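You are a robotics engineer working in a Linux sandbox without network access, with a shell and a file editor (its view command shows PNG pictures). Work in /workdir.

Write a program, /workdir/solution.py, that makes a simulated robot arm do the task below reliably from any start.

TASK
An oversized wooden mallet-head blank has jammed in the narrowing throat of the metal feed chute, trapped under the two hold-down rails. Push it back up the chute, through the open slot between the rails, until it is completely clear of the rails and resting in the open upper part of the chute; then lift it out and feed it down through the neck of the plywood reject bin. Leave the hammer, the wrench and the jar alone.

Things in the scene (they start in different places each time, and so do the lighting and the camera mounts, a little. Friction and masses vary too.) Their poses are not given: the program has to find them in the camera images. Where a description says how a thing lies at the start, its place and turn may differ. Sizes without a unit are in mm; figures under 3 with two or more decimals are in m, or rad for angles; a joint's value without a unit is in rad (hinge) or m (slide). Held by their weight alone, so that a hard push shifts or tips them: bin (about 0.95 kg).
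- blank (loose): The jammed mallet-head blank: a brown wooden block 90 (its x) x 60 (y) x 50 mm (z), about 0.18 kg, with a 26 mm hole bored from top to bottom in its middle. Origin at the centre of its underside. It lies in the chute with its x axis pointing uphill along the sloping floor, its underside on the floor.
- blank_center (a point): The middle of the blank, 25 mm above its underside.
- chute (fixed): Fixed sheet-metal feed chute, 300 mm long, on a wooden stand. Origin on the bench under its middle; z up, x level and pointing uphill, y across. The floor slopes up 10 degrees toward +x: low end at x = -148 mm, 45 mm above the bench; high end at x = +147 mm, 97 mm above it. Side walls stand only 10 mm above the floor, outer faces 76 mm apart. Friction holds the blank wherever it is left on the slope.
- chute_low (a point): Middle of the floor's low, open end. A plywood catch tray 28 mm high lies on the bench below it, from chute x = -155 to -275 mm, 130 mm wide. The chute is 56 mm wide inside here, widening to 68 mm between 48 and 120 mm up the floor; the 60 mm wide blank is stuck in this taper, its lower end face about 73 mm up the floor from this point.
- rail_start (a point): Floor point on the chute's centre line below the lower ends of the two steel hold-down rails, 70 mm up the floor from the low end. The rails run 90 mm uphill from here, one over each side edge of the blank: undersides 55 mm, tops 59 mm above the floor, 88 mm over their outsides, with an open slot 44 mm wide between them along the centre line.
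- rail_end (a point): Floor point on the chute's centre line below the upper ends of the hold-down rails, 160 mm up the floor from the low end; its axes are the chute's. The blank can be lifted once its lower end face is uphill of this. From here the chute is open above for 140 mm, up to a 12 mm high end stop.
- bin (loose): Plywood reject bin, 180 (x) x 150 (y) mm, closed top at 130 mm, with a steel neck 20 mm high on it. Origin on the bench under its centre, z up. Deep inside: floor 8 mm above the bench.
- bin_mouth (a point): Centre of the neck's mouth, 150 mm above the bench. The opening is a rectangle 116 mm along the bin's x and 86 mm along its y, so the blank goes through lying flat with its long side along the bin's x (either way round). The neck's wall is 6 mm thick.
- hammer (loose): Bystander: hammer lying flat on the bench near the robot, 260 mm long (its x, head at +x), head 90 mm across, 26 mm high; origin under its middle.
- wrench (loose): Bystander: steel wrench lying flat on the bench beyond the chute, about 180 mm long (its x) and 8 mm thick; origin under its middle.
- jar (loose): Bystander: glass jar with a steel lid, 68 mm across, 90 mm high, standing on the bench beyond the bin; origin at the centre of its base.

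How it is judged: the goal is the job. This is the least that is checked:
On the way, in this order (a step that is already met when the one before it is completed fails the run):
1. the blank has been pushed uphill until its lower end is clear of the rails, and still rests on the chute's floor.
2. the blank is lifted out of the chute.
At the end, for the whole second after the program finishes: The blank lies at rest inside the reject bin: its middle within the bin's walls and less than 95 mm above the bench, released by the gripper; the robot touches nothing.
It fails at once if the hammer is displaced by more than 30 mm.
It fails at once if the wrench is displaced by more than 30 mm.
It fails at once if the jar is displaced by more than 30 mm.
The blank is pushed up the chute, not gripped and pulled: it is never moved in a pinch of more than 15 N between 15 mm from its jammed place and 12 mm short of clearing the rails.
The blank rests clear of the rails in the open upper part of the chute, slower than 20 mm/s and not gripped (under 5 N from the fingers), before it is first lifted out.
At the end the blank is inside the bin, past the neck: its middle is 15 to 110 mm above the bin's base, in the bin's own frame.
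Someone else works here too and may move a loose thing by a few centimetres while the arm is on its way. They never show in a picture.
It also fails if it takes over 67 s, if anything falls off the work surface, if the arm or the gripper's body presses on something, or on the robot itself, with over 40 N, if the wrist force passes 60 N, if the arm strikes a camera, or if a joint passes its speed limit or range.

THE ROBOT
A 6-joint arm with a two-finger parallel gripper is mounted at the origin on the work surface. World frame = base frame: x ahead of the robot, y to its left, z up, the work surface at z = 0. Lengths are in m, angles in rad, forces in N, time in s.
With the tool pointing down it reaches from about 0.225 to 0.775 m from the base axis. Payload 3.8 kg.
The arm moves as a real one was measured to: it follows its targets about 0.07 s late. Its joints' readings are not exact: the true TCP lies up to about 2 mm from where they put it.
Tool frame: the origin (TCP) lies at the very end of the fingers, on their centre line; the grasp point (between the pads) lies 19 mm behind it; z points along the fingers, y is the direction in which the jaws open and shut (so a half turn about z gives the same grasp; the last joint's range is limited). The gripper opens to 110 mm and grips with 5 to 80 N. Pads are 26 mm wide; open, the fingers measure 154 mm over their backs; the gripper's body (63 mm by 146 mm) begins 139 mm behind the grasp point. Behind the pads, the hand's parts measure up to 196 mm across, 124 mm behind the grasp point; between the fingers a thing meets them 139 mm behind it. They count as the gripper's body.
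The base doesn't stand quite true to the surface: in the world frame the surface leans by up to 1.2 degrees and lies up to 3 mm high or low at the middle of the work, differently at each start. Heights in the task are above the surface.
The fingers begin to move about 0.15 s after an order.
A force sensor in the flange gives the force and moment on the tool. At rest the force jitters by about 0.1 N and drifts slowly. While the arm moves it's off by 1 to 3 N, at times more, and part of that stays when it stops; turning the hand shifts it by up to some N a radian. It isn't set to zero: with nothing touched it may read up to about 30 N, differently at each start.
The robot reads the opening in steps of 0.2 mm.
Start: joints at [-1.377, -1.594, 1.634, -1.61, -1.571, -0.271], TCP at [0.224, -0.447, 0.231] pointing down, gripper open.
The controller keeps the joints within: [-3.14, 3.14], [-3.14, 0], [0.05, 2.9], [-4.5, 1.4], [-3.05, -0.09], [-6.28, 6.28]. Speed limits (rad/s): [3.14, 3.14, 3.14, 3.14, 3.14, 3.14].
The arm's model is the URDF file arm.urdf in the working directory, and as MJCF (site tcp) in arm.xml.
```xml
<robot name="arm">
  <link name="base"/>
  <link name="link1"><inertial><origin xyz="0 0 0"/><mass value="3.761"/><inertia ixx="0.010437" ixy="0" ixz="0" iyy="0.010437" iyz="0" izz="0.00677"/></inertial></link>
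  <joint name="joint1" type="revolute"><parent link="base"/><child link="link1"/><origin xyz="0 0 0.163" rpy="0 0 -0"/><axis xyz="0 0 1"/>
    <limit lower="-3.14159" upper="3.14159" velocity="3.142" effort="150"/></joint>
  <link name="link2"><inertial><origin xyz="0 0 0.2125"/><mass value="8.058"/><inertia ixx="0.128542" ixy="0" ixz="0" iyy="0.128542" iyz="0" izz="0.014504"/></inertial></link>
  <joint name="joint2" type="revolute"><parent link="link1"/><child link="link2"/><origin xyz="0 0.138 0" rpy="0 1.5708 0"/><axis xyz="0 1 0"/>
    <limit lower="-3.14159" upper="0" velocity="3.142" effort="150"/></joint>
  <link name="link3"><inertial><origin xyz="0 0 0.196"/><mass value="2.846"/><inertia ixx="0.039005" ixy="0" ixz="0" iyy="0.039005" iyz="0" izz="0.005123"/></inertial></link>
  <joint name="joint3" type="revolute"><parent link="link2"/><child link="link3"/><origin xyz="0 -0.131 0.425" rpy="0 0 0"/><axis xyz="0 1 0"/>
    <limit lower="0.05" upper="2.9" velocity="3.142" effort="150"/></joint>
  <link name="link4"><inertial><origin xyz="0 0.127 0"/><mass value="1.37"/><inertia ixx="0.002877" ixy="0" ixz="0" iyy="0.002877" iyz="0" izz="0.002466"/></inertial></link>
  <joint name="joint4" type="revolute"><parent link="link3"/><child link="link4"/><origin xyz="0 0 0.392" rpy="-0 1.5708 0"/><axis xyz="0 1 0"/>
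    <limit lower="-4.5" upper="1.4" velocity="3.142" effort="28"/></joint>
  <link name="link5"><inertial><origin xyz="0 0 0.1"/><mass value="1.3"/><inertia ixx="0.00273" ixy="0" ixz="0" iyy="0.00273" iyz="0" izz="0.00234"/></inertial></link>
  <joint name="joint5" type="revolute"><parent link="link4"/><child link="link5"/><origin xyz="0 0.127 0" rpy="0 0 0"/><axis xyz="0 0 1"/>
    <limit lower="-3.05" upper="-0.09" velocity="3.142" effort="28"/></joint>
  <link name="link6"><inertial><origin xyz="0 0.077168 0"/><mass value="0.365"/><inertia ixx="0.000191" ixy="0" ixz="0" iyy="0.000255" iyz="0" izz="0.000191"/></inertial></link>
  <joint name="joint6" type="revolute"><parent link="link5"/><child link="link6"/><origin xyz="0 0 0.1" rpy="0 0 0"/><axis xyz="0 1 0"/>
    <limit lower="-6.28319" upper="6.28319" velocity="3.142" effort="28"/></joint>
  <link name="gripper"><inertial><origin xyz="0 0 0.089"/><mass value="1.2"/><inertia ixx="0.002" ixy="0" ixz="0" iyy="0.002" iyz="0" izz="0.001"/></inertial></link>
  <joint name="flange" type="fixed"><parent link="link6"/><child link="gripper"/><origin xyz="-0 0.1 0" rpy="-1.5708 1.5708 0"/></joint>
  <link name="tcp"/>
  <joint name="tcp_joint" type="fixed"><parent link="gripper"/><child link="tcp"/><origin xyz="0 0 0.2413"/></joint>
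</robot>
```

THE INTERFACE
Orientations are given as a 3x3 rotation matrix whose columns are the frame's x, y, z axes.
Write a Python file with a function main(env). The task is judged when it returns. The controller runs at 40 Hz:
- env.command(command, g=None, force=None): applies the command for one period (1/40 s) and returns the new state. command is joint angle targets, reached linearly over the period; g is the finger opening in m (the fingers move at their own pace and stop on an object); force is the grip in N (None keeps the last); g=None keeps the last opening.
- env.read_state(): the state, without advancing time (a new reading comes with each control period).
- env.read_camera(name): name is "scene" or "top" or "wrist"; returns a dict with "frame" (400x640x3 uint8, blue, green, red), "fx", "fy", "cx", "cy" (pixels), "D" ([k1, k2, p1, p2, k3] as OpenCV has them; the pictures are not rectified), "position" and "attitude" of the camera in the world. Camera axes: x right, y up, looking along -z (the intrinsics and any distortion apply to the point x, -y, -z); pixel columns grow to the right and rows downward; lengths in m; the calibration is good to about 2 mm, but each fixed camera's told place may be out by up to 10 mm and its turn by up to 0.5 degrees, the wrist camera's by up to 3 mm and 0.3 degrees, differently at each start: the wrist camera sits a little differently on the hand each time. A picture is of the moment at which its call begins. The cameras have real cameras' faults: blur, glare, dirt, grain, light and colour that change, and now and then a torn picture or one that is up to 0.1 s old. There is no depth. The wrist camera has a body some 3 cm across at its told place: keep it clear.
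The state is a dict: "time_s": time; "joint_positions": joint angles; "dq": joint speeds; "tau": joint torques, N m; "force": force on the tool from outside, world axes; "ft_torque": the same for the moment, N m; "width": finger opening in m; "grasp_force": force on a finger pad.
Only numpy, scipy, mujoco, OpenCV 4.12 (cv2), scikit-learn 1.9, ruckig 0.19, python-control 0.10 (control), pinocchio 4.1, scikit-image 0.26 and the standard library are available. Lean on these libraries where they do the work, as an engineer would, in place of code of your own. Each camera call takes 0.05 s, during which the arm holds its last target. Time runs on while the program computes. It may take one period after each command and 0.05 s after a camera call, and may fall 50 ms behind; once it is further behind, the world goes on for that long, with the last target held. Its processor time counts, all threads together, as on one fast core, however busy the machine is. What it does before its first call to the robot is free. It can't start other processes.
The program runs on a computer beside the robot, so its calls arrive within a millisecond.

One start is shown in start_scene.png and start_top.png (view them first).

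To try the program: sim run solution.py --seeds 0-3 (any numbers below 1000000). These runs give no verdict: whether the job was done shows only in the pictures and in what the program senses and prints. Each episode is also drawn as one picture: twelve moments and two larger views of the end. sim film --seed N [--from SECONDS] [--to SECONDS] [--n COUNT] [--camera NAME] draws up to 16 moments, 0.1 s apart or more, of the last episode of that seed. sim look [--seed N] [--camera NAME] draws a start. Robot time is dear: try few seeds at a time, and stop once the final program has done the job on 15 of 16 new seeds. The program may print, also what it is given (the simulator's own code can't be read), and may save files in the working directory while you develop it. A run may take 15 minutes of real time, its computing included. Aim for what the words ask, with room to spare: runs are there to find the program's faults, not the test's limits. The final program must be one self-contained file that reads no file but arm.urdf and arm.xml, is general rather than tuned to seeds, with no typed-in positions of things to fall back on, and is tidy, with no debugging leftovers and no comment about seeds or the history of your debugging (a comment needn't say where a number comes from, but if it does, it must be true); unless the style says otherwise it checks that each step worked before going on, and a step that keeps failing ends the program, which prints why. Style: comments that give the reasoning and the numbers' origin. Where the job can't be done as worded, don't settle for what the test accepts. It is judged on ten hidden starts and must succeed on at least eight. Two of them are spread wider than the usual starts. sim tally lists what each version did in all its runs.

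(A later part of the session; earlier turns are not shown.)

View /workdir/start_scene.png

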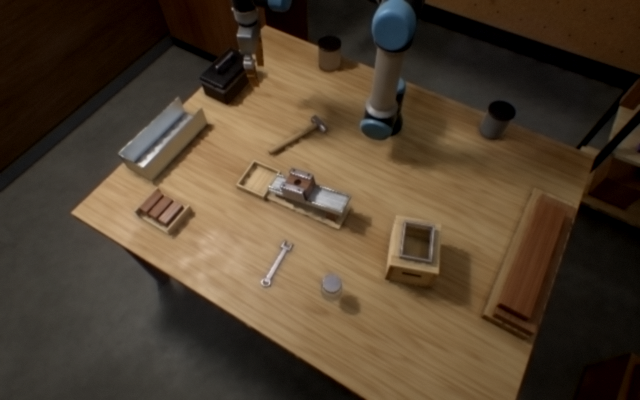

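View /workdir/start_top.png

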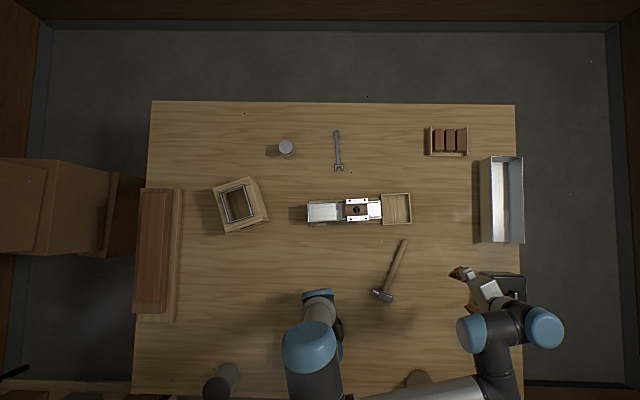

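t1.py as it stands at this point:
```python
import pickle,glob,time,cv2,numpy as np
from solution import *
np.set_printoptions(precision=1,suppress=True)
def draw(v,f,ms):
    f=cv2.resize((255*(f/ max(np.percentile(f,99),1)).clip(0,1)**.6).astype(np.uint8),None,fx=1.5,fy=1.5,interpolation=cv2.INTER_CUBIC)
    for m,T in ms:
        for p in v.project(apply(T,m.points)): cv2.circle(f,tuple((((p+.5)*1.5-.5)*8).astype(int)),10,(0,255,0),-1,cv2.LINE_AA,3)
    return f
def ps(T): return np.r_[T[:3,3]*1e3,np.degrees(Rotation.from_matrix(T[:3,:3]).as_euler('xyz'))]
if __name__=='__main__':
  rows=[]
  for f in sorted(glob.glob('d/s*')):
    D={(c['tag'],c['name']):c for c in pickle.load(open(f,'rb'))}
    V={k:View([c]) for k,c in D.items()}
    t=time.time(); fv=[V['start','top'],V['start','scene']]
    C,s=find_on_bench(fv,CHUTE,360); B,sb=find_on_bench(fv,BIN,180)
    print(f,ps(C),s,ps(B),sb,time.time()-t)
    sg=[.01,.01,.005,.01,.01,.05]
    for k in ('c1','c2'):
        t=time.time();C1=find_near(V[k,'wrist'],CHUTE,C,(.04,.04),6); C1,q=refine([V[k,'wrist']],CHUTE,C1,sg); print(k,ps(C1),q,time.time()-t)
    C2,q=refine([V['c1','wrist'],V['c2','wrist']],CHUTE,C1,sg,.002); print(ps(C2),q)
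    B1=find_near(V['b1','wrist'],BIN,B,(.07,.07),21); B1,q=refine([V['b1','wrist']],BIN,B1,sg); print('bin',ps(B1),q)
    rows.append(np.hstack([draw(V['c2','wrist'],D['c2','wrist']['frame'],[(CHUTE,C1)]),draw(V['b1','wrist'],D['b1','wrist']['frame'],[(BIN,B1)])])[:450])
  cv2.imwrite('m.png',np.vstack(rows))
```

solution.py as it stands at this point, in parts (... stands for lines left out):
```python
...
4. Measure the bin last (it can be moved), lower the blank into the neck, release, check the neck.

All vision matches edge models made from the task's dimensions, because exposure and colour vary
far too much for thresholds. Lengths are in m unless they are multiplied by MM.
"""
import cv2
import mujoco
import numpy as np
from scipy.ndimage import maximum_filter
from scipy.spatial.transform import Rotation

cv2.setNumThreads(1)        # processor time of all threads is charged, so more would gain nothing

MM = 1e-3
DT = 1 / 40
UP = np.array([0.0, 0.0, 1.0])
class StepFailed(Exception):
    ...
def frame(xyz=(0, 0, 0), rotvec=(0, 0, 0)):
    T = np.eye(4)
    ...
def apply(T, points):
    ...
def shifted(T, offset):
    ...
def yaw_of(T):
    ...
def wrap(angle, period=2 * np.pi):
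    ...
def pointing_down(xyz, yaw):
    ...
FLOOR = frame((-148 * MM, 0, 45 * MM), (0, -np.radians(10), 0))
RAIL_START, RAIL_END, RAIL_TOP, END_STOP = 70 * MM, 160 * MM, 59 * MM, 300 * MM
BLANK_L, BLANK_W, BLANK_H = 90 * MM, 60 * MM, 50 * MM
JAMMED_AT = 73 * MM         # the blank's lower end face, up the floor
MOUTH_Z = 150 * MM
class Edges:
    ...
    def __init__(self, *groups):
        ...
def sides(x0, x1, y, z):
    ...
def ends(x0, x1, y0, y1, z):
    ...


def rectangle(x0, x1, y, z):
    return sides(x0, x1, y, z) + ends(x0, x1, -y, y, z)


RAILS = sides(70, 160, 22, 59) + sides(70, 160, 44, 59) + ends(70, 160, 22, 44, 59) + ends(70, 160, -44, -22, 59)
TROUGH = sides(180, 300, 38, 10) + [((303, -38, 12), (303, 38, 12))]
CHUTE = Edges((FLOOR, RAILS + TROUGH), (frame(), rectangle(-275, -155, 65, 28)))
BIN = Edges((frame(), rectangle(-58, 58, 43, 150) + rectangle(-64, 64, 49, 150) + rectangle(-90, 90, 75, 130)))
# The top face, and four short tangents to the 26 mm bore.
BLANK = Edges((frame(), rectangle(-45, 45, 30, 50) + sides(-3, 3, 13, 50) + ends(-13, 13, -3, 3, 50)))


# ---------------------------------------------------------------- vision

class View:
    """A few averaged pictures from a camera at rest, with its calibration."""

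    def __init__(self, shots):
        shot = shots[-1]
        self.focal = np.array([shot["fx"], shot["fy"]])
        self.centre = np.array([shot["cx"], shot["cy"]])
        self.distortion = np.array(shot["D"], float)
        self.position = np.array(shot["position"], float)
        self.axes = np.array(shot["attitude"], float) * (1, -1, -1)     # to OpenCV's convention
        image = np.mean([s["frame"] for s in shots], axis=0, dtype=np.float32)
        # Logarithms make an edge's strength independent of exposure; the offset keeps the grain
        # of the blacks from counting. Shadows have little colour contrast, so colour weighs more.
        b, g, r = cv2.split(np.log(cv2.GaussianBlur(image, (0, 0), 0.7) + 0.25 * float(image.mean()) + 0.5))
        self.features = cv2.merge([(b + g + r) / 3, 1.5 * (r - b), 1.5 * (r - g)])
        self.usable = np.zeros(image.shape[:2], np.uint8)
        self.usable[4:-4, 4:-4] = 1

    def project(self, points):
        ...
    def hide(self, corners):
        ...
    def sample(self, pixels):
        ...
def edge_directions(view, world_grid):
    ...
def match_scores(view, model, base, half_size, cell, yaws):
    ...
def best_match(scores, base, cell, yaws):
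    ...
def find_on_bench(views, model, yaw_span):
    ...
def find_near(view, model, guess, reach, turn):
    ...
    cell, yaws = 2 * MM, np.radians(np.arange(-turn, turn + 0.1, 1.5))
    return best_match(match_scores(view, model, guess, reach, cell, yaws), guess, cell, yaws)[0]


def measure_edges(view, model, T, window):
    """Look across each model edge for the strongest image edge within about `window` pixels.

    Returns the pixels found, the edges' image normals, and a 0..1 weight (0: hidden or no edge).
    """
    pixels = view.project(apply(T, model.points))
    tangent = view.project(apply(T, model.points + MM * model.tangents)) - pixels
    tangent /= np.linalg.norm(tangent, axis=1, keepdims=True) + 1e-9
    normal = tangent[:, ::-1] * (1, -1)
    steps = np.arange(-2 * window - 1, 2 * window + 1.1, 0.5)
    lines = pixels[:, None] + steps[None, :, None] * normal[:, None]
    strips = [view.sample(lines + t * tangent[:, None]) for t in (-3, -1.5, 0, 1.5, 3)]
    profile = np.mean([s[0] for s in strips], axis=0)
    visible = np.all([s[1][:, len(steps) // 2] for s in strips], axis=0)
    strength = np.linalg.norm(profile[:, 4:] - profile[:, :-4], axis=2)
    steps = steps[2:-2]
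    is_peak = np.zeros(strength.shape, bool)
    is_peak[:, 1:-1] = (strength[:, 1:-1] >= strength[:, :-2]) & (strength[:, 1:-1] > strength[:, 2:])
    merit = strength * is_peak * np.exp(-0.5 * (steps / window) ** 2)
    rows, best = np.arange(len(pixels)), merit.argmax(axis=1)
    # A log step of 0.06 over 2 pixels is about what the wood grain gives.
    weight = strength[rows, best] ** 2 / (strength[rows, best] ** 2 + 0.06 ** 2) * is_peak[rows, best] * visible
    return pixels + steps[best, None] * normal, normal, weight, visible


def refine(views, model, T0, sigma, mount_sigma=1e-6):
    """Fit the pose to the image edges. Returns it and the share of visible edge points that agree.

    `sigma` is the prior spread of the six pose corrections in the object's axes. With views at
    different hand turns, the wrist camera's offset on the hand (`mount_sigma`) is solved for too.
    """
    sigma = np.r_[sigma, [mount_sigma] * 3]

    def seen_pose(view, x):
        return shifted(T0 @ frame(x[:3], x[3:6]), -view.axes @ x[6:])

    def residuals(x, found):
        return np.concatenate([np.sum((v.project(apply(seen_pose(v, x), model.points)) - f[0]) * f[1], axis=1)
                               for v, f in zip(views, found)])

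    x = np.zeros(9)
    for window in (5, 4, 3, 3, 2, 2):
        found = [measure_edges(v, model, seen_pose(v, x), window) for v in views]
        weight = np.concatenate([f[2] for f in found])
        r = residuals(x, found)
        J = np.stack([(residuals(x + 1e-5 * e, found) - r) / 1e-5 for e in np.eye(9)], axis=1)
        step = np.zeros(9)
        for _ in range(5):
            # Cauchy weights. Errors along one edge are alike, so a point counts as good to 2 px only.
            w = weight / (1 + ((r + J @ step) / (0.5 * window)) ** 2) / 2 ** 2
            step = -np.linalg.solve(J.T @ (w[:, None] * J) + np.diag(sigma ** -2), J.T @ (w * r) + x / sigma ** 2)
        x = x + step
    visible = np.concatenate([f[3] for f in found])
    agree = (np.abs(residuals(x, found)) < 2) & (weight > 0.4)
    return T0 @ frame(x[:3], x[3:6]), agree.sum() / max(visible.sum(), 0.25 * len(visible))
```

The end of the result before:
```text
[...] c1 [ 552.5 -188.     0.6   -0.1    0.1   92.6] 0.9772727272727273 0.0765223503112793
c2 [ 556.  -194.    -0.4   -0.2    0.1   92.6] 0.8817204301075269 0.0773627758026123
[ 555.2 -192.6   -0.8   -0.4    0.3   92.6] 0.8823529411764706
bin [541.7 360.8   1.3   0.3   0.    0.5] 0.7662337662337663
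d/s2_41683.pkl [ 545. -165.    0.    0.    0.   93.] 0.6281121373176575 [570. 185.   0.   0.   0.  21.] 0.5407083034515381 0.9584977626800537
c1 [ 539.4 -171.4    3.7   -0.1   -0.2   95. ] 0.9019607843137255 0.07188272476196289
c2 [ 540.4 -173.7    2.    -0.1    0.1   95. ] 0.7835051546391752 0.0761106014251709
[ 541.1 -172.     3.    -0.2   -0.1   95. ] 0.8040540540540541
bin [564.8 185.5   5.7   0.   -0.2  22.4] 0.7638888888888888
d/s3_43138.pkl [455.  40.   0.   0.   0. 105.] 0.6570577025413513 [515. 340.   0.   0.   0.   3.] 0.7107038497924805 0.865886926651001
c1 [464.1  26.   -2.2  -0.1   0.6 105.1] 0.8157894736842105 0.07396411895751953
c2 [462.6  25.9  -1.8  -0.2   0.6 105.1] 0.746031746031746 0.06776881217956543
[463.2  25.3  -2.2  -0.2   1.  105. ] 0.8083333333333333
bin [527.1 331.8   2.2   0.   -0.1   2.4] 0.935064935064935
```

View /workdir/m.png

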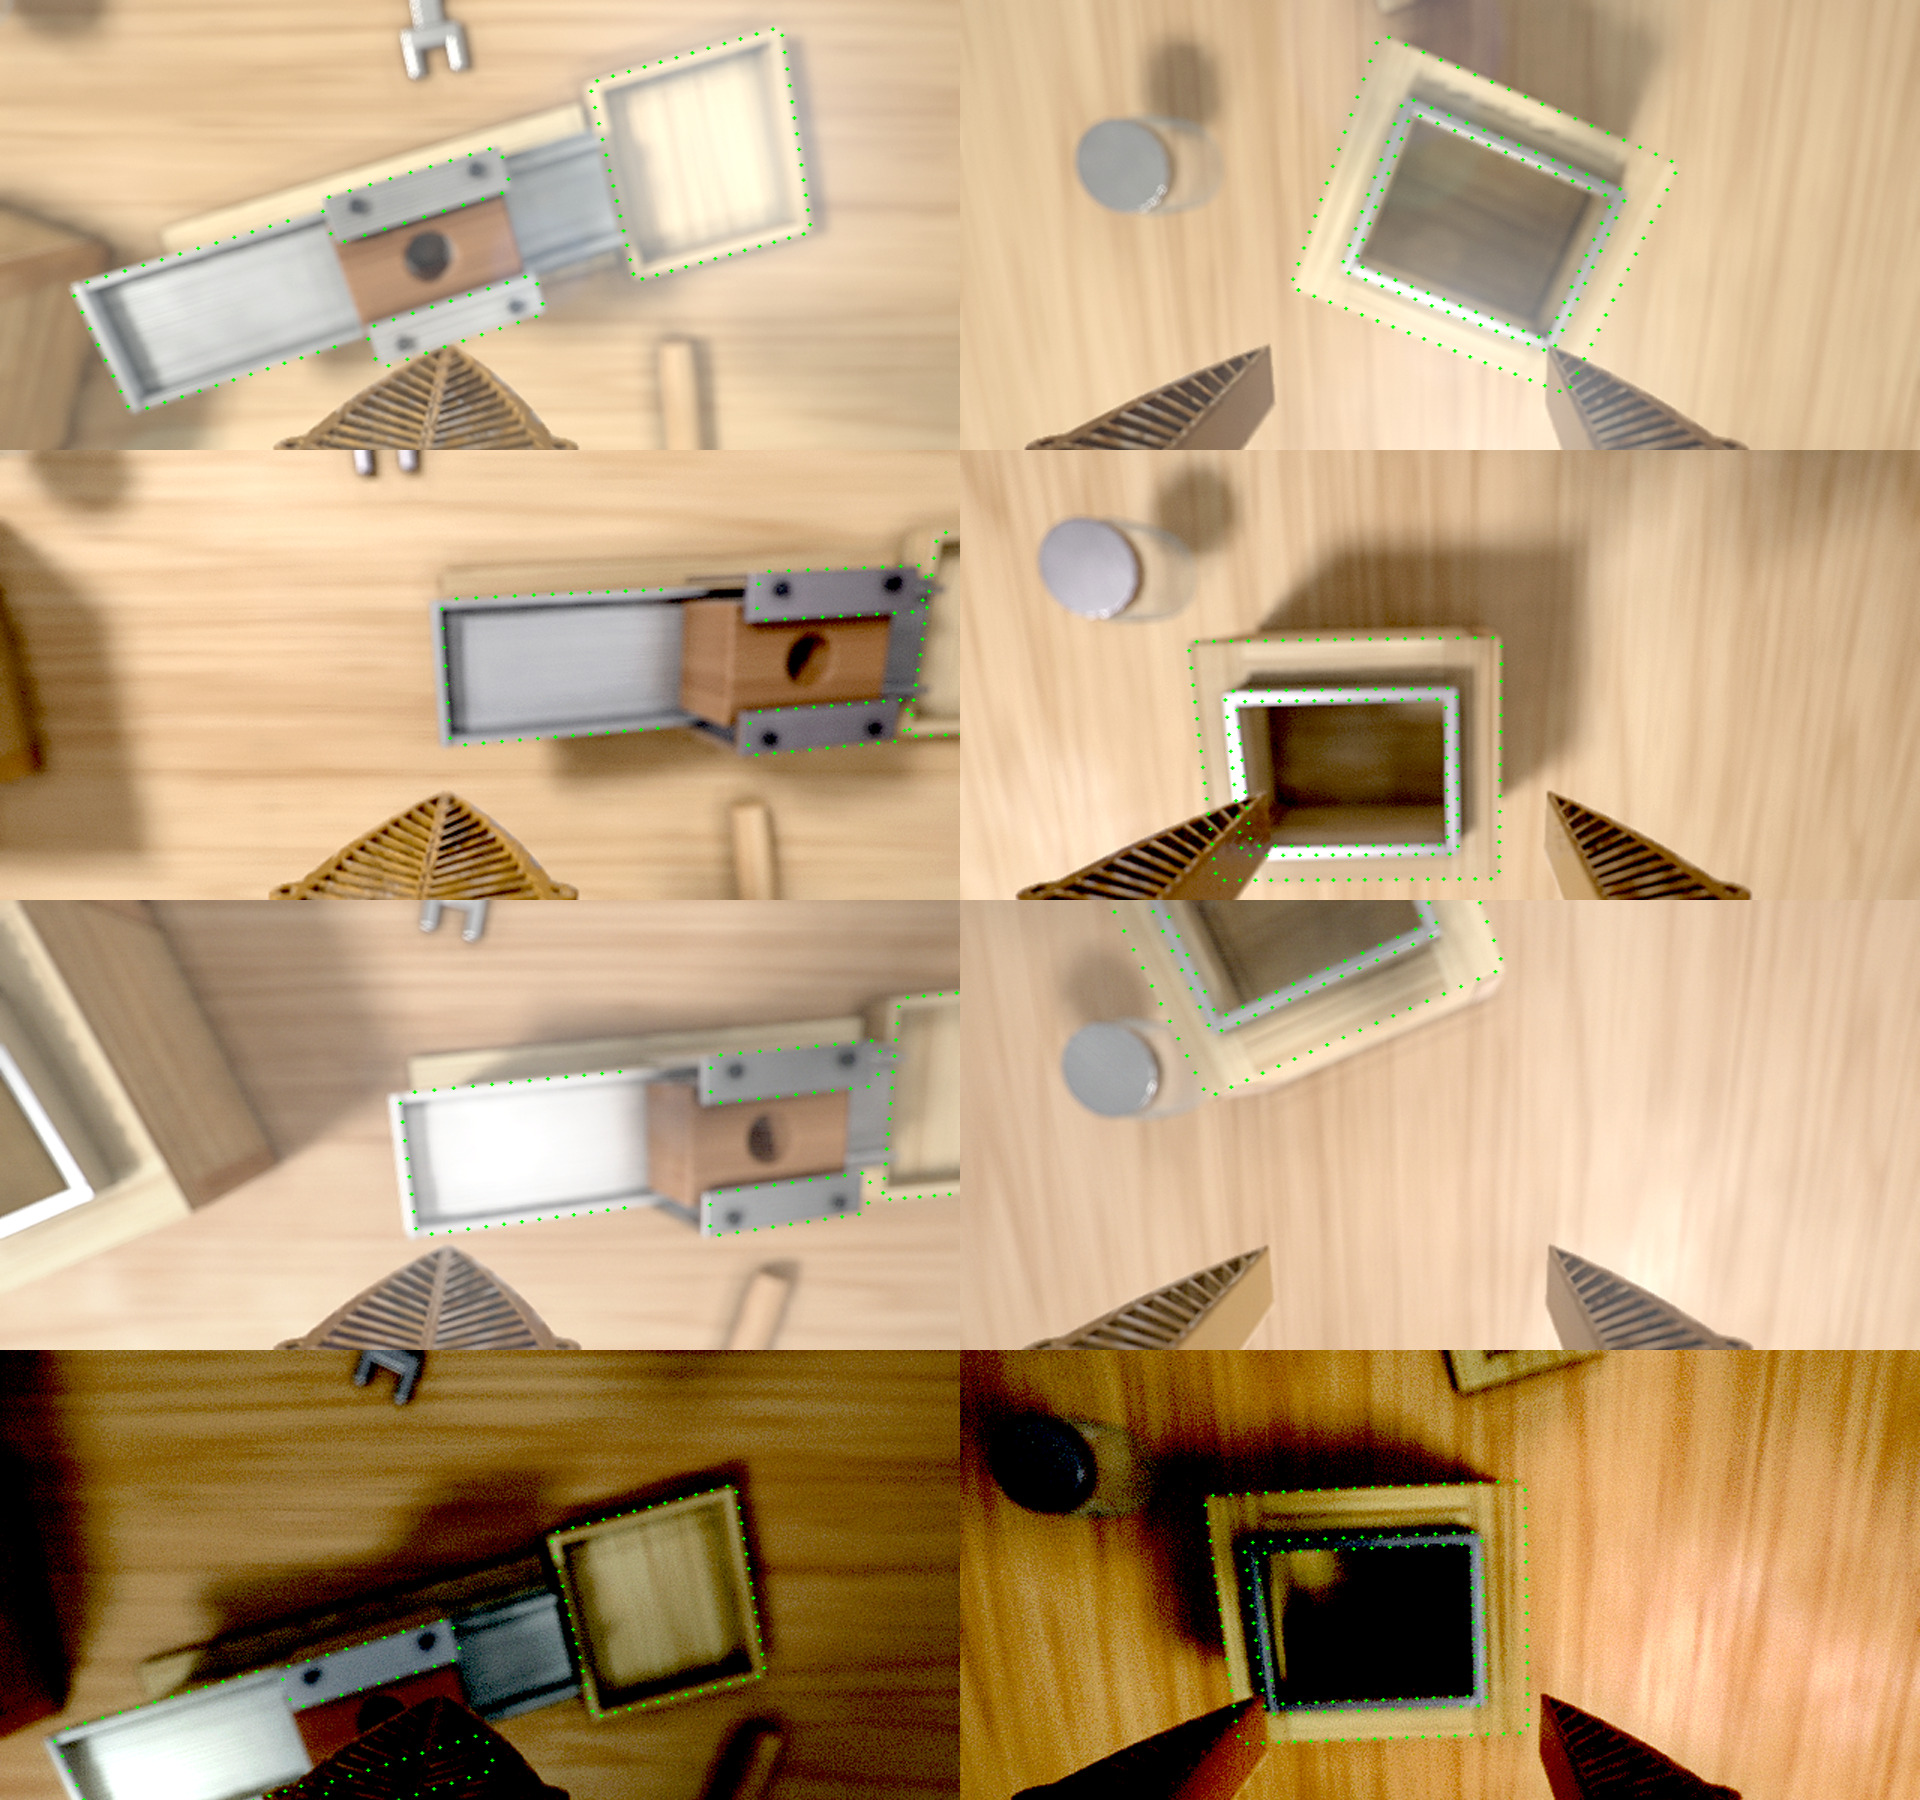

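```bash
cd /workdir; cat > t2.py <<'E'
from t1 import *
rows=[]
for f,k in (('d/s0_40773.pkl','c1'),('d/s0_40773.pkl','c2'),('d/s3_43138.pkl','c1'),('d/s1_41521.pkl','c2')):
    D={(c['tag'],c['name']):c for c in pickle.load(open(f,'rb'))}
    V={k:View([c]) for k,c in D.items()}
    C,s=find_on_bench([V['start','top'],V['start','scene']],CHUTE,360)
    v=V[k,'wrist']; C=find_near(v,CHUTE,C,(.04,.04),6); C,q=refine([v],CHUTE,C,[.01,.01,.005,.01,.01,.05]); C,q=refine([v],Edges((FLOOR,RAILS)),C,[.01,.01,.0005,.001,.001,.005])
    im=D[k,'wrist']['frame']; im=(255*(im/np.percentile(im,99)).clip(0,1)**.6).astype(np.uint8); r=[]
    for T,x0,x1,z in ((C,-290,-140,28),(C@FLOOR,55,175,59),(C@FLOOR,240,320,12)):
        gx,gy=np.meshgrid(np.arange(x0,x1,.2),np.arange(-20,75,.2))
        o=cv2.remap(im,v.project(apply(T,np.dstack([gx,gy,gx*0+z])*MM)).astype(np.float32),None,cv2.INTER_CUBIC)
        for x in range(x0//10*10+10,x1,10):
            cv2.line(o,((x-x0)*5,90),((x-x0)*5,110),(0,255,0)); cv2.putText(o,str(abs(x)),((x-x0)*5-15,85),0,.45,(0,0,255))
        r.append(o)
    rows.append(np.hstack(r))
cv2.imwrite('m.png',np.vstack(rows))
E
python t2.py
```

View /workdir/m.png

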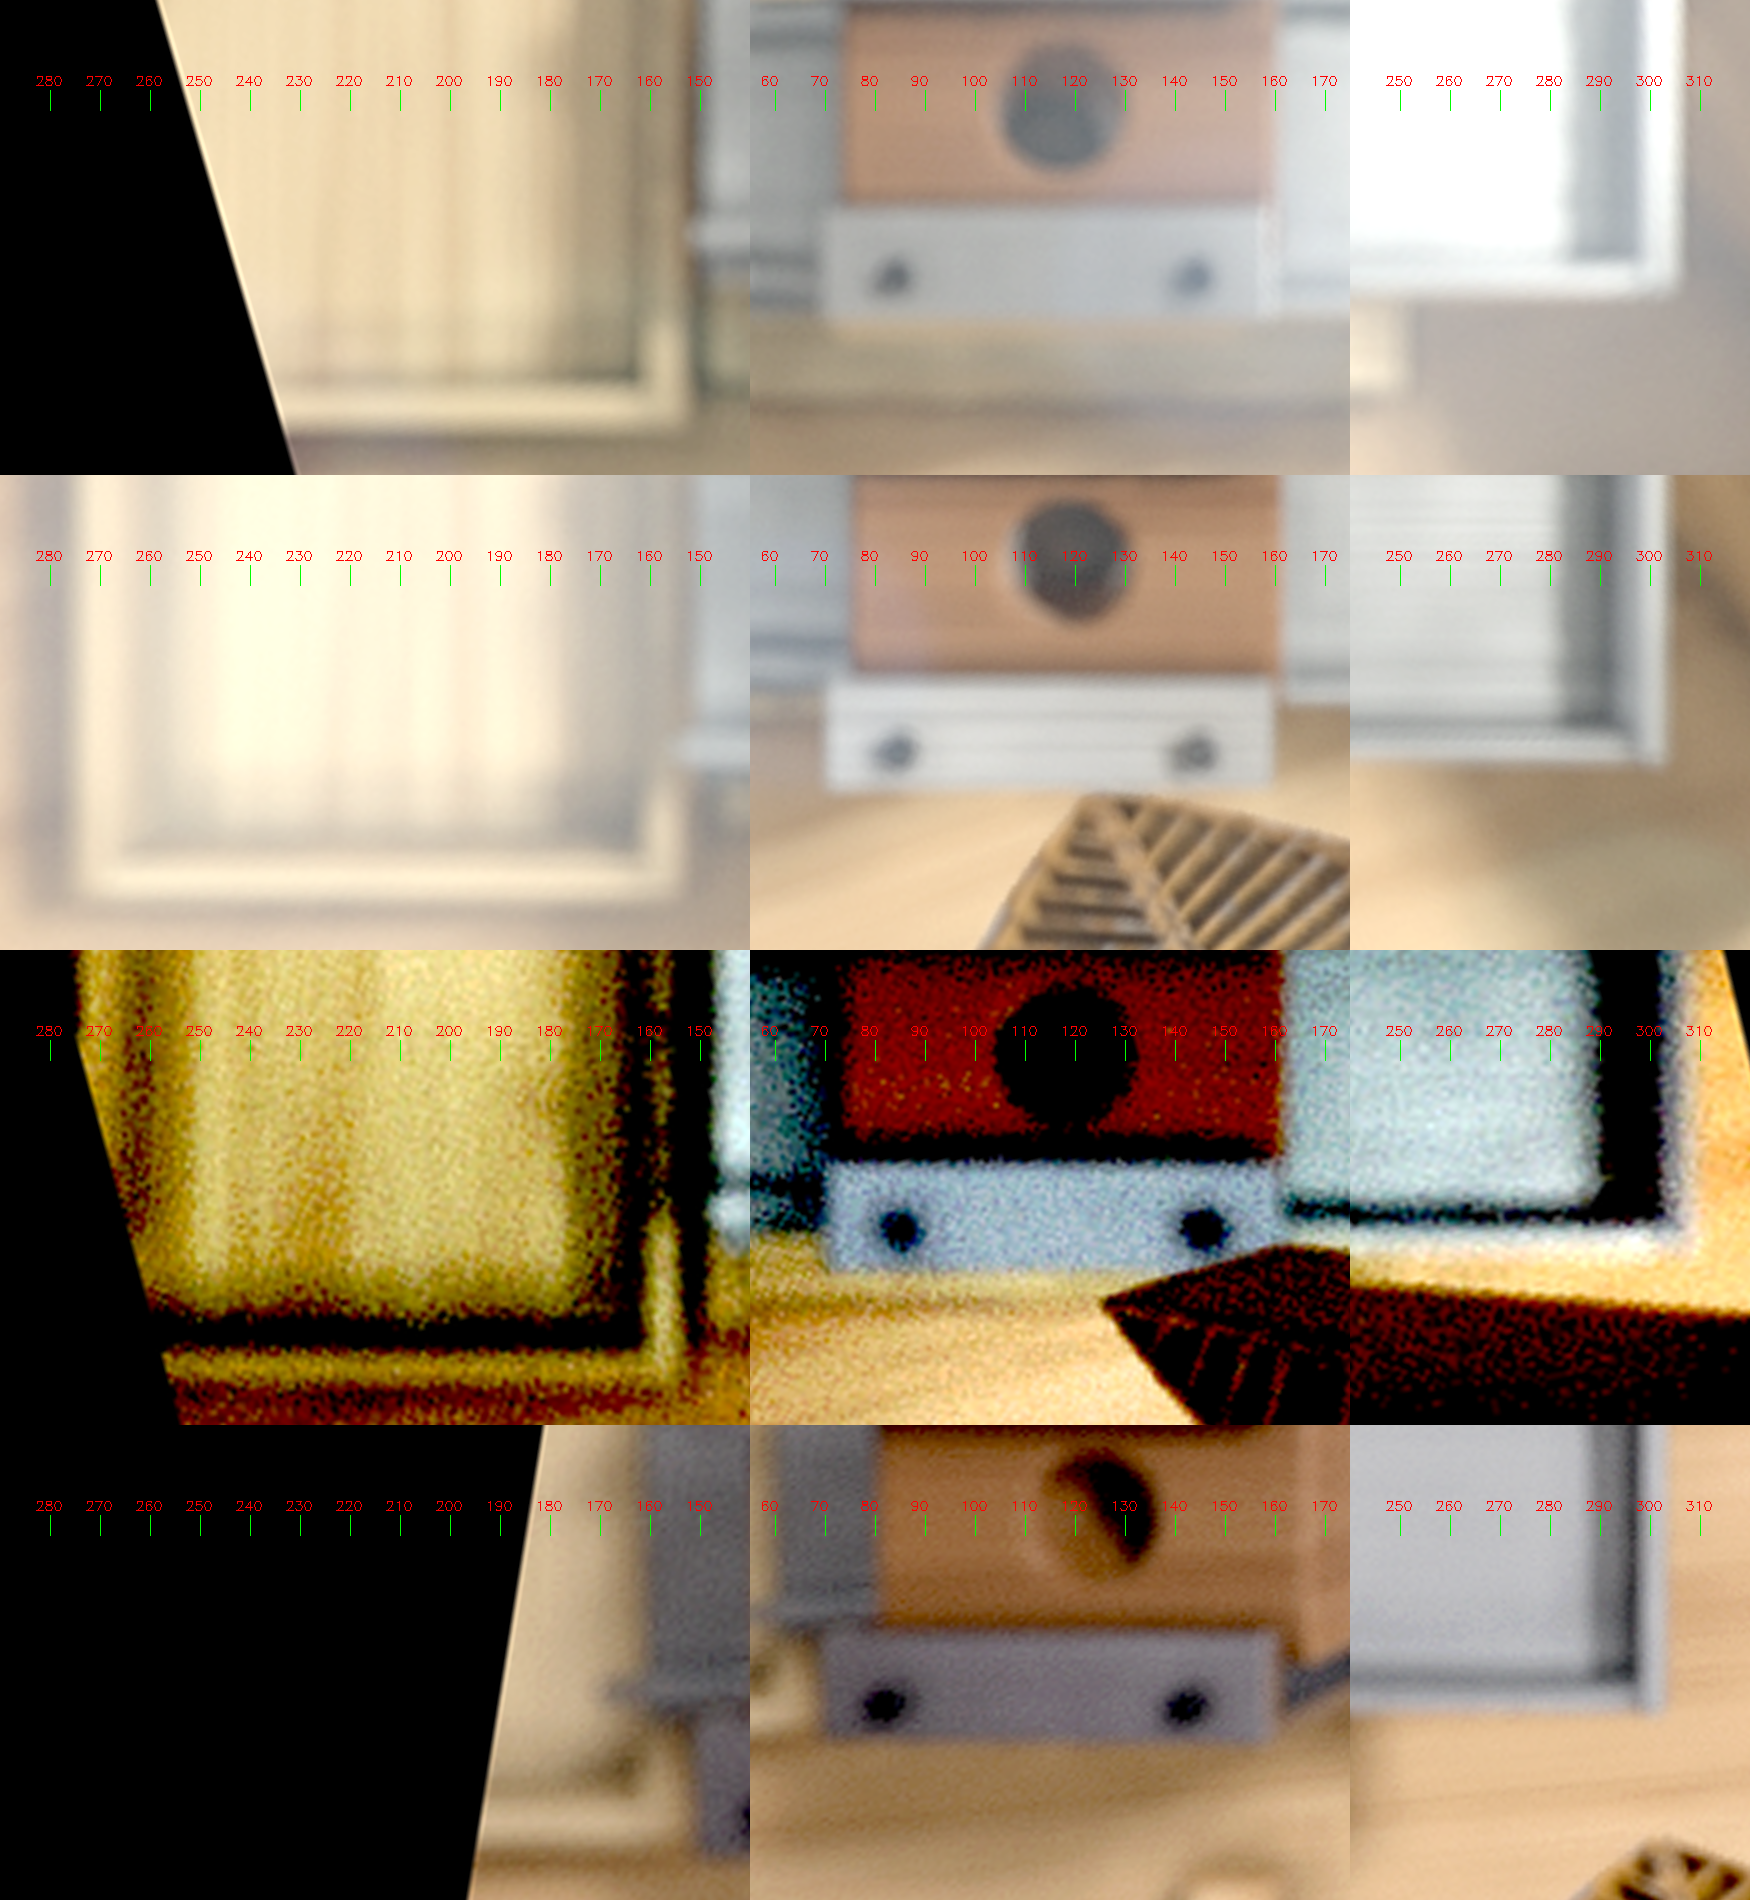

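```bash
cd /workdir; python - <<'E'
s=open('solution.py').read()
s=s.replace("import numpy as np\n","import numpy as np\nimport ruckig\n")
s=s.replace('''TROUGH = sides(180, 300, 38, 10) + [((303, -38, 12), (303, 38, 12))]
CHUTE = Edges((FLOOR, RAILS + TROUGH), (frame(), rectangle(-275, -155, 65, 28)))
''','''# Thin walls get both edges, or the fit may take one for the other. The end stop's 4 mm and the
# catch tray's 6 mm are measured from wrist pictures.
TROUGH = sides(180, 300, 38, 10) + ends(300, 304, -38, 38, 12)
TRAY = rectangle(-275, -155, 65, 28) + rectangle(-269, -161, 59, 28)
CHUTE = Edges((FLOOR, RAILS + TROUGH), (frame(), TRAY))
''')
s=s.replace('''    def __init__(self, shots):''','''    def __init__(self, shots, mount_error=(0, 0, 0)):''')
s=s.replace('''        self.position = np.array(shot["position"], float)
        self.axes = np.array(shot["attitude"], float) * (1, -1, -1)     # to OpenCV's convention
''','''        self.axes = np.array(shot["attitude"], float) * (1, -1, -1)     # to OpenCV's convention
        self.position = shot["position"] + self.axes @ mount_error
''')
s=s.replace('''    Returns the pixels found, the edges' image normals, and a 0..1 weight (0: hidden or no edge).''','''    Returns the pixels found, the edges' image normals, 0..1 weights, and which points are in sight.''')
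s=s.replace('''Returns it and the share of visible edge points that agree.

''','''

    Returns the pose, the share of visible edge points that agree with it, and the mount error.
''').replace("edges. \n","edges.\n")
s=s.replace("0.25 * len(visible))\n","0.25 * len(visible)), x[6:]\n")
s+='''

# ---------------------------------------------------------------- the arm

JOINT_LOW = np.array([-3.14, -3.14, 0.05, -4.5, -3.05, -6.28]) + 0.03
JOINT_HIGH = np.array([3.14, 0, 2.9, 1.4, -0.09, 6.28]) - 0.03
JOINT_SPEED = 2.0           # rad/s, two thirds of the limit
OPEN = 110 * MM
TOUCH = 8.0                 # N: clear of the force sensor's 1 to 3 N error in motion


class Arm:
    """Straight-line tool moves, optionally stopped by force, and the gripper and cameras."""

    def __init__(self, env):
        self.model = mujoco.MjModel.from_xml_path("arm.xml")
        self.data = mujoco.MjData(self.model)
        self.env = env
        self.state = env.read_state()
        self.target = np.array(self.state["joint_positions"])
        self.mount_error = np.zeros(3)      # of the wrist camera, in its own axes

    def forward(self, q):
        self.data.qpos[:] = q
        mujoco.mj_kinematics(self.model, self.data)
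        T = np.eye(4)
        T[:3, :3], T[:3, 3] = self.data.site("tcp").xmat.reshape(3, 3), self.data.site("tcp").xpos
        return T

    def inverse(self, T, q):
        """Newton's method from a nearby q, which keeps the arm in the posture it started in."""
        J = np.zeros((6, 6))
        for _ in range(20):
            now = self.forward(q)
            error = np.r_[T[:3, 3] - now[:3, 3], cv2.Rodrigues(T[:3, :3] @ now[:3, :3].T)[0].ravel()]
            if np.abs(error).max() < 2e-5 and np.all((JOINT_LOW < q) & (q < JOINT_HIGH)):
                return q
            mujoco.mj_comPos(self.model, self.data)
            mujoco.mj_jacSite(self.model, self.data, J[:3], J[3:], self.model.site("tcp").id)
            q = q + np.clip(np.linalg.solve(J, error), -0.2, 0.2)
        raise StepFailed(f"the tool cannot reach {np.round(T[:3, 3], 3)}")

    @property
    def tool(self):
        return self.forward(self.state["joint_positions"])

    def step(self, q, **gripper):
        self.target = q
        self.state = self.env.command(q, **gripper)

    def hold(self, seconds, **gripper):
        """Stand still. Returns the mean force of the last 0.1 s."""
        forces = []
        for _ in range(round(seconds / DT)):
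            self.step(self.target, **gripper)
            forces.append(self.state["force"])
        return np.mean(forces[-4:], axis=0)

    def plan(self, goal, speed):
        """Joint targets, one per period, for a jerk-limited straight line to `goal`."""
        start = self.forward(self.target)
        travel = goal[:3, 3] - start[:3, 3]
        turn = Rotation.from_matrix(goal[:3, :3] @ start[:3, :3].T).as_rotvec()
        # A radian counts as 0.25 m, the length of the hand.
        length = max(np.linalg.norm(travel), 0.25 * np.linalg.norm(turn), 1e-4)
        request, profile = ruckig.InputParameter(1), ruckig.Trajectory(1)
        request.current_position, request.target_position = [0.0], [length]
        request.max_velocity, request.max_acceleration, request.max_jerk = [speed], [1.0], [6.0]
        ruckig.Ruckig(1).calculate(request, profile)
        path = [self.target]
        for t in np.linspace(0, profile.duration, int(profile.duration / DT) + 2)[1:]:
            share = profile.at_time(t)[0][0] / length
            T = frame(rotvec=share * turn) @ start
            T[:3, 3] = start[:3, 3] + share * travel
            path.append(self.inverse(T, path[-1]))
        excess = np.abs(np.diff(path, axis=0)).max() / (JOINT_SPEED * DT)
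        return path[1:] if excess <= 1 else self.plan(goal, 0.9 * speed / excess)

    def move(self, goal, speed=0.4, force_limit=None, zero=None, **gripper):
        """Go to `goal`. Returns False if the force changed by more than `force_limit` on the way.

        The sensor has an unknown offset, so the force is taken relative to `zero`: by default
        the reading at rest just before the move.
        """
        path = self.plan(goal, speed)
        if force_limit and zero is None:
            zero = self.hold(0.25)
        # The arm runs 0.07 s late, so the watch goes on for three periods after the last target.
        for q in path + [path[-1]] * 3:
            self.step(q, **gripper)
            if force_limit and np.linalg.norm(self.state["force"] - zero) > force_limit:
                self.step(np.array(self.state["joint_positions"]))      # drop the lead of the targets
                return False
        return True

    def fingers(self, opening, force=None):
        """Order an opening and wait until the fingers have stopped. Returns the opening reached."""
        self.hold(0.25, g=opening, force=force)     # they start about 0.15 s late
        for _ in range(25):
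            before = self.state["width"]
            self.hold(0.1)
            if abs(self.state["width"] - before) < 0.3 * MM:
                break
        return self.state["width"]

    def fixed_views(self):
        return [View([self.env.read_camera(name) for _ in range(3)]) for name in ("top", "scene")]

    def wrist_view(self, carrying=False):
        """A wrist picture with the fingers, and the blank if it is carried, masked out."""
        self.hold(0.25)     # the arm settles, and a picture may be 0.1 s old
        view = View([self.env.read_camera("wrist") for _ in range(3)], self.mount_error)
        # A finger's outline, read off wrist pictures: (half width, thickness, distance from the tip).
        outline = np.array([(13, 2, 0), (13, 24, 50), (15, 45, 90), (22, 50, 140)]) * MM
        for side in (1, -1):
            view.hide(apply(self.tool, np.array([(x, side * (self.state["width"] / 2 + y), -d)
                                                 for w, t, d in outline for x in (w, -w) for y in (0, t)])))
        if carrying:
            view.hide(apply(self.tool, np.array([(x * BLANK_L / 2, y * BLANK_W / 2, z - GRIP_DEPTH)
                                                 for x in (1, -1) for y in (1, -1) for z in (0, BLANK_H)])))
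        return view


# ---------------------------------------------------------------- the job

TRIES = 3
GOOD_FIT = 0.55             # share of the edge points in sight that must lie on image edges
# Prior spread of x, y, z, roll, pitch, yaw: the bench is within 3 mm and 1.2 degrees of true.
ON_BENCH = (10 * MM, 10 * MM, 5 * MM, 0.01, 0.01, 0.05)
ON_FLOOR = (10 * MM, 5 * MM, 1 * MM, 0.002, 0.002, 0.05)
TRAVEL_Z = 0.26             # the tips, and a carried blank, pass 80 mm or more over the bin's neck

# The fingers' backs taper at about 23 degrees. Leaning the hand back by more than that makes the
# tips push, low on the end face, so that the blank slides instead of tipping into the rails.
PUSH_LEAN = np.radians(25)
PUSH_HEIGHT = 18 * MM
PUSH_FORCE = 42.0           # N: leaves room for overshoot under the wrist's 60 N
TIP_LEAD = 3 * MM           # from the TCP to where the leaning finger meets the blank
REST_AT = RAIL_END + (END_STOP - RAIL_END - BLANK_L) / 2    # lower end; 25 mm free at both ends
MIN_CLEARANCE = 12 * MM

# Gripping only the top half lets the bottom half hang right through the 20 mm neck while the
# fingers, which are too thick to follow it (60 + 2 x 22 > 86 mm), stay above the rim.
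GRIP_DEPTH = 25 * MM
GRIP_FORCE = 25.0           # N: some ten times the blank's weight
GRIP_OPENING = 90 * MM


def inward(T, yaw):
    """Of the two hand turns `yaw` and `yaw` + pi in frame T, the one with tool x toward the base.

    The camera then sits on the far side, so the hand stands nearer the base to look at a thing.
    """
    return yaw if (T @ frame(rotvec=yaw * UP))[:2, 0] @ T[:2, 3] < 0 else yaw + np.pi


def level(T):
    """T's place and yaw on the world's x-y plane."""
    return frame((T[0, 3], T[1, 3], 0), yaw_of(T) * UP)


def rise(arm, speed=0.3, **gripper):
    tool = arm.tool
    arm.move(shifted(tool, max(TRAVEL_Z - tool[2, 3], 0) * UP), speed, **gripper)


def measure_chute(arm, rough):
    """The chute's floor frame, from two wrist views a quarter turn apart.

    The turn separates the chute's place from the error in the camera's mount. The hand ends up
    shut and turned for the push. The viewpoints put the whole chute in the picture, clear of the fingers.
    """
    chute = rough
    for _ in range(TRIES):
        arm.move(level(chute) @ pointing_down((-70 * MM, 0, TRAVEL_Z), 0), g=OPEN)
        along = arm.wrist_view()
        chute = refine([along], CHUTE, find_near(along, CHUTE, level(chute), (0.05, 0.05), 7.5), ON_BENCH)[0]
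        arm.move(level(chute) @ pointing_down((-50 * MM, 0, 0.22), inward(chute, np.pi / 2)) @ frame((50 * MM, 0, 0)), g=0.0)
        chute, fit, mount_error = refine([along, arm.wrist_view()], CHUTE, frame(chute[:3, 3], yaw_of(chute) * UP), ON_BENCH, 2.5 * MM)
        print(f"chute at {np.round(chute[:3, 3], 4)}, yaw {np.degrees(yaw_of(chute)):.1f} deg, fit {fit:.2f}")
        if fit > GOOD_FIT:
            arm.mount_error += mount_error
            return chute @ FLOOR
    raise StepFailed("the wrist camera cannot make out the chute")


def push(arm, floor, lower_end):
    """Push the blank, whose lower end is `lower_end` up the floor, toward its resting place.

    The jaws' axis lies along the chute, so the fingers show their 26 mm width to the 44 mm slot.
    """
    attitude = frame(rotvec=(0, -PUSH_LEAN, 0)) @ pointing_down((0, 0, 0), inward(floor, np.pi / 2))

    def tip(s, height=PUSH_HEIGHT):
        return floor @ frame((s - TIP_LEAD, 0, height)) @ attitude

    above = RAIL_TOP + 30 * MM
    start = lower_end - 20 * MM
    arm.move(tip(start, above), g=0.0, force=GRIP_FORCE)
    arm.fingers(0.0)
    zero = arm.hold(0.1)
    if arm.move(tip(start), 0.06, TOUCH, zero):
        # Creep until the jam has given way, so that the force builds slowly enough to be stopped.
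        free = (arm.move(tip(lower_end - 6 * MM), 0.03, TOUCH, zero)
                and arm.move(tip(lower_end + 12 * MM), 0.012, PUSH_FORCE, zero)
                and arm.move(tip(REST_AT), 0.05, PUSH_FORCE, zero))
        if not free:
            print("the push met too much resistance")
    else:
        print("the fingers touched something on the way down into the chute")
    # Back off the end face before rising, so as not to drag the blank up with the fingers.
    s, _, height = (np.linalg.inv(floor) @ arm.tool)[:3, 3]
    s += TIP_LEAD - 8 * MM
    arm.move(tip(s, height), 0.05)
    arm.move(tip(s, above), 0.15)


def measure_blank(arm, floor):
    """The blank's pose in the floor frame.

    The camera, 86 mm behind the tool axis, is put square above the resting place, where it sees
    the top face alone.
    """
    middle = REST_AT + BLANK_L / 2
    arm.move(floor @ pointing_down((middle + 70 * MM, -15 * MM, 0.13), 0), g=OPEN)
    for _ in range(TRIES):
        view = arm.wrist_view()
        # It can be anywhere from the jam to the end stop.
        low, high = JAMMED_AT + BLANK_L / 2 - 10 * MM, END_STOP - BLANK_L / 2 + 5 * MM
        guess = find_near(view, BLANK, floor @ frame(((low + high) / 2, 0, 0)), ((high - low) / 2, 8 * MM), 6)
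        blank, fit, _ = refine([view], BLANK, guess, ON_FLOOR)
        blank = np.linalg.inv(floor) @ blank
        print(f"blank's lower end {(blank[0, 3] - BLANK_L / 2) / MM:.1f} mm up the floor, "
              f"{blank[1, 3] / MM:.1f} mm off centre, fit {fit:.2f}")
        if fit > GOOD_FIT or (fit > 0.3 and blank[0, 3] - BLANK_L / 2 < RAIL_END):   # the rails hide its sides
            return blank
    raise StepFailed("the wrist camera cannot make out the blank in the chute")


def clear_jam(arm, floor):
    """Push until the camera shows the blank at rest, clear of the rails. Returns its pose."""
    lower_end = JAMMED_AT
    for _ in range(TRIES):
        push(arm, floor, lower_end)
        blank = measure_blank(arm, floor)
        lower_end = blank[0, 3] - BLANK_L / 2
        if lower_end > RAIL_END + MIN_CLEARANCE:
            return blank
    raise StepFailed("the blank could not be pushed clear of the rails")


def holding(arm):
    return abs(arm.state["width"] - BLANK_W) < 6 * MM and arm.state["grasp_force"] > GRIP_FORCE / 3


def lift_out(arm, floor, blank):
    """Grip the blank across its width, above the 10 mm side walls, and lift it square off the floor."""
    for _ in range(TRIES):
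        grip = floor @ pointing_down((blank[0, 3], blank[1, 3], BLANK_H - GRIP_DEPTH), yaw_of(blank))
        above = grip @ frame((0, 0, -(GRIP_DEPTH + 25 * MM)))
        arm.move(above, g=GRIP_OPENING)
        if arm.move(grip, 0.06, TOUCH):
            arm.fingers(0.0, GRIP_FORCE)
            # The lift takes the blank's underside 20 mm past the rails' tops.
            if holding(arm) and arm.move(grip @ frame((0, 0, -(RAIL_TOP + 20 * MM))), 0.1, 2 * TOUCH):
                if holding(arm):
                    return
            elif holding(arm):
                arm.move(grip, 0.05, 2 * TOUCH)     # it snagged: set it down again
        print("the grip failed")
        arm.fingers(GRIP_OPENING)
        arm.move(above, 0.1)
        blank = measure_blank(arm, floor)
        if blank[0, 3] - BLANK_L / 2 < RAIL_END + MIN_CLEARANCE:
            blank = clear_jam(arm, floor)
    raise StepFailed("the blank could not be gripped and lifted")


def over_mouth(bin_pose, height):
    """Tool frame with the tips `height` above the mouth and the blank lined up with the neck."""
    return bin_pose @ pointing_down((0, 0, MOUTH_Z + height), inward(bin_pose, 0))


def measure_bin(arm, guess):
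    """The bin's pose, or None. The hand stands aside so that the carried blank does not hide the neck."""
    arm.move(over_mouth(level(guess), 0.14) @ frame((90 * MM, 0, 0)))
    view = arm.wrist_view(carrying=True)
    bin_pose, fit, _ = refine([view], BIN, find_near(view, BIN, level(guess), (0.09, 0.09), 30), ON_BENCH)
    print(f"bin at {np.round(bin_pose[:3, 3], 4)}, yaw {np.degrees(yaw_of(bin_pose)):.1f} deg, fit {fit:.2f}")
    return bin_pose if fit > GOOD_FIT else None


def still_there(arm, bin_pose):
    """Whether the part of the bin that shows beside the blank is where it was measured."""
    view = arm.wrist_view(carrying=True)
    seen, fit, _ = refine([view], BIN, find_near(view, BIN, bin_pose, (0.05, 0.05), 9), ON_BENCH)
    shift = np.linalg.norm((seen - bin_pose)[:2, 3])
    print(f"last look: the bin is {shift / MM:.1f} mm from there, fit {fit:.2f}")
    # The neck leaves 13 mm all round; 5 mm and 3 degrees use up just over half of that.
    return shift < 5 * MM and abs(wrap(yaw_of(seen) - yaw_of(bin_pose))) < np.radians(3)


def lower_into_neck(arm, guess):
    """Bring the blank's lower half into the neck, measuring anew if the bin was moved. Returns its pose."""
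    hanging = BLANK_H - GRIP_DEPTH
    for _ in range(TRIES + 1):
        rise(arm)
        bin_pose = measure_bin(arm, guess)
        if not holding(arm):
            raise StepFailed("the blank slipped out of the fingers")
        if bin_pose is None:
            guess = find_on_bench(arm.fixed_views(), BIN, 180)[0]
            continue
        guess = bin_pose
        arm.move(over_mouth(bin_pose, hanging + 25 * MM), 0.25)
        if still_there(arm, bin_pose):
            if arm.move(over_mouth(bin_pose, 5 * MM), 0.03, TOUCH):
                return bin_pose
            print("the blank touched the neck")
    raise StepFailed("the blank could not be lined up with the bin's neck")


def release(arm, bin_pose):
    """Let the blank go, then feel with the shut fingers that it has gone down past the neck."""
    if not holding(arm):
        raise StepFailed("the blank slipped out of the fingers")
    arm.fingers(BLANK_W + 16 * MM)
    arm.move(over_mouth(bin_pose, 35 * MM), 0.15)
    arm.fingers(0.0)
    # 30 mm down is past the neck, yet 20 mm above a blank that has landed on its end.
    passed = arm.move(over_mouth(bin_pose, -30 * MM), 0.06, TOUCH)
    rise(arm, 0.2)
    if not passed:
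        raise StepFailed("the blank is stuck in the bin's neck")


def main(env):
    arm = Arm(env)
    try:
        views = arm.fixed_views()
        rough_chute, rough_bin = find_on_bench(views, CHUTE, 360)[0], find_on_bench(views, BIN, 180)[0]
        floor = measure_chute(arm, rough_chute)
        lift_out(arm, floor, clear_jam(arm, floor))
        release(arm, lower_into_neck(arm, rough_bin))
        print(f"done after {arm.state['time_s']:.1f} s: the blank is in the bin")
    except StepFailed as why:
        print(f"stopped after {arm.state['time_s']:.1f} s: {why}")
'''
open('solution.py','w').write(s)
E
cat > dbg_tail.py <<'E'

_main=main
def main(env):
    import pickle,os
    log=[];shots=[];fits=[]
    class W:
        def read_state(s): return env.read_state()
        def command(s,q,**k):
            st=env.command(q,**k); log.append((np.array(q),st)); return st
        def read_camera(s,n):
            c=env.read_camera(n); c['name']=n; c['i']=len(log); shots.append(c); return c
    global refine
    r0=refine
    def refine(views,model,*a):
        o=r0(views,model,*a); v=views[-1]
        fits.append(dict(shot=len(shots)-1,px=v.project(apply(shifted(o[0],-v.axes@o[2]),model.points)),usable=v.usable,T=o[0],fit=o[1],mount=o[2],n=len(model.points),i=len(log),t=log[-1][1]['time_s']))
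        return o
    try: _main(W())
    finally:
        k=f"r/{int(shots[0]['position'][0]*1e6)}.pkl"; print(k); pickle.dump((log,shots,fits),open(k,'wb'))
E
cat > show.py <<'E'
import sys,pickle,cv2,numpy as np
from solution import *
class E:
    def read_state(s): return {'joint_positions':np.zeros(6)}
A=Arm(E()); np.set_printoptions(precision=1,suppress=True,linewidth=200)
def pics(files):
    rows=[]
    for f in files:
        log,shots,fits=pickle.load(open(f,'rb')); r=[]
        for x in fits[1:]:
            im=np.mean([s['frame'] for s in shots[x['shot']-2:x['shot']+1]],0); im=(255*(im/max(np.percentile(im,99),1)).clip(0,1)**.6).astype(np.uint8)
            cv2.drawContours(im,cv2.findContours(x['usable'],cv2.RETR_LIST,cv2.CHAIN_APPROX_SIMPLE)[0],-1,(255,0,0))
            for p in x['px']: cv2.circle(im,tuple((p*8).astype(int)),8,(0,255,0),-1,cv2.LINE_AA,3)
            cv2.putText(im,f"{f} {x['t']:.1f} {x['fit']:.2f}",(10,300),0,.6,(255,255,255),2); r.append(im[:310,70:570])
        r=r[:2]+r[-2:]; r+=[r[0]*0]*(4-len(r)); rows.append(np.hstack(r))
    cv2.imwrite('m.png',np.vstack(rows))
def trace(f,t0,t1,k):
    log,shots,fits=pickle.load(open(f,'rb')); F=np.linalg.inv(fits[1]['T']@FLOOR); z=None; print(fits[1]['mount']*1e3)
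    for q,s in log[::k]:
        if t0<=s['time_s']<=t1:
            if z is None: z=s['force']
            print(f"{s['time_s']:.2f}",(F@A.forward(q))[:3,3]*1e3,(F@A.forward(s['joint_positions']))[:3,3]*1e3,F[:3,:3]@(s['force']-z),f"{s['width']*1e3:.1f} {s['grasp_force']:.1f}")
if __name__=='__main__':
    if sys.argv[1]=='t': trace(sys.argv[2],float(sys.argv[3]),float(sys.argv[4]),int(sys.argv[5]))
    else: pics(sys.argv[1:])
E
mkdir -p r; cat solution.py dbg_tail.py > dbg.py; sim run dbg.py --seeds 0
```

```text
seed 0: ran (32.69 s, 0.97 s of it while the program computed)
  peaks (forces smoothed over 0.04 s; joint_speed as a share of its limit): {'wrist_N': 4.43, 'joint_speed': 0.57}
  printed:
    chute at [ 0.5428 -0.1646  0.0039], yaw 95.3 deg, fit 0.79
    blank's lower end 183.1 mm up the floor, 0.2 mm off centre, fit 1.00
    bin at [0.5661 0.1871 0.0083], yaw 22.2 deg, fit 0.83
    last look: the bin is 1.5 mm from there, fit 0.91
    done after 31.4 s: the blank is in the bin
    r/416836.pkl
seed 0 drawn, picture: /workdir/pics/film_6_0.png
1 run
```

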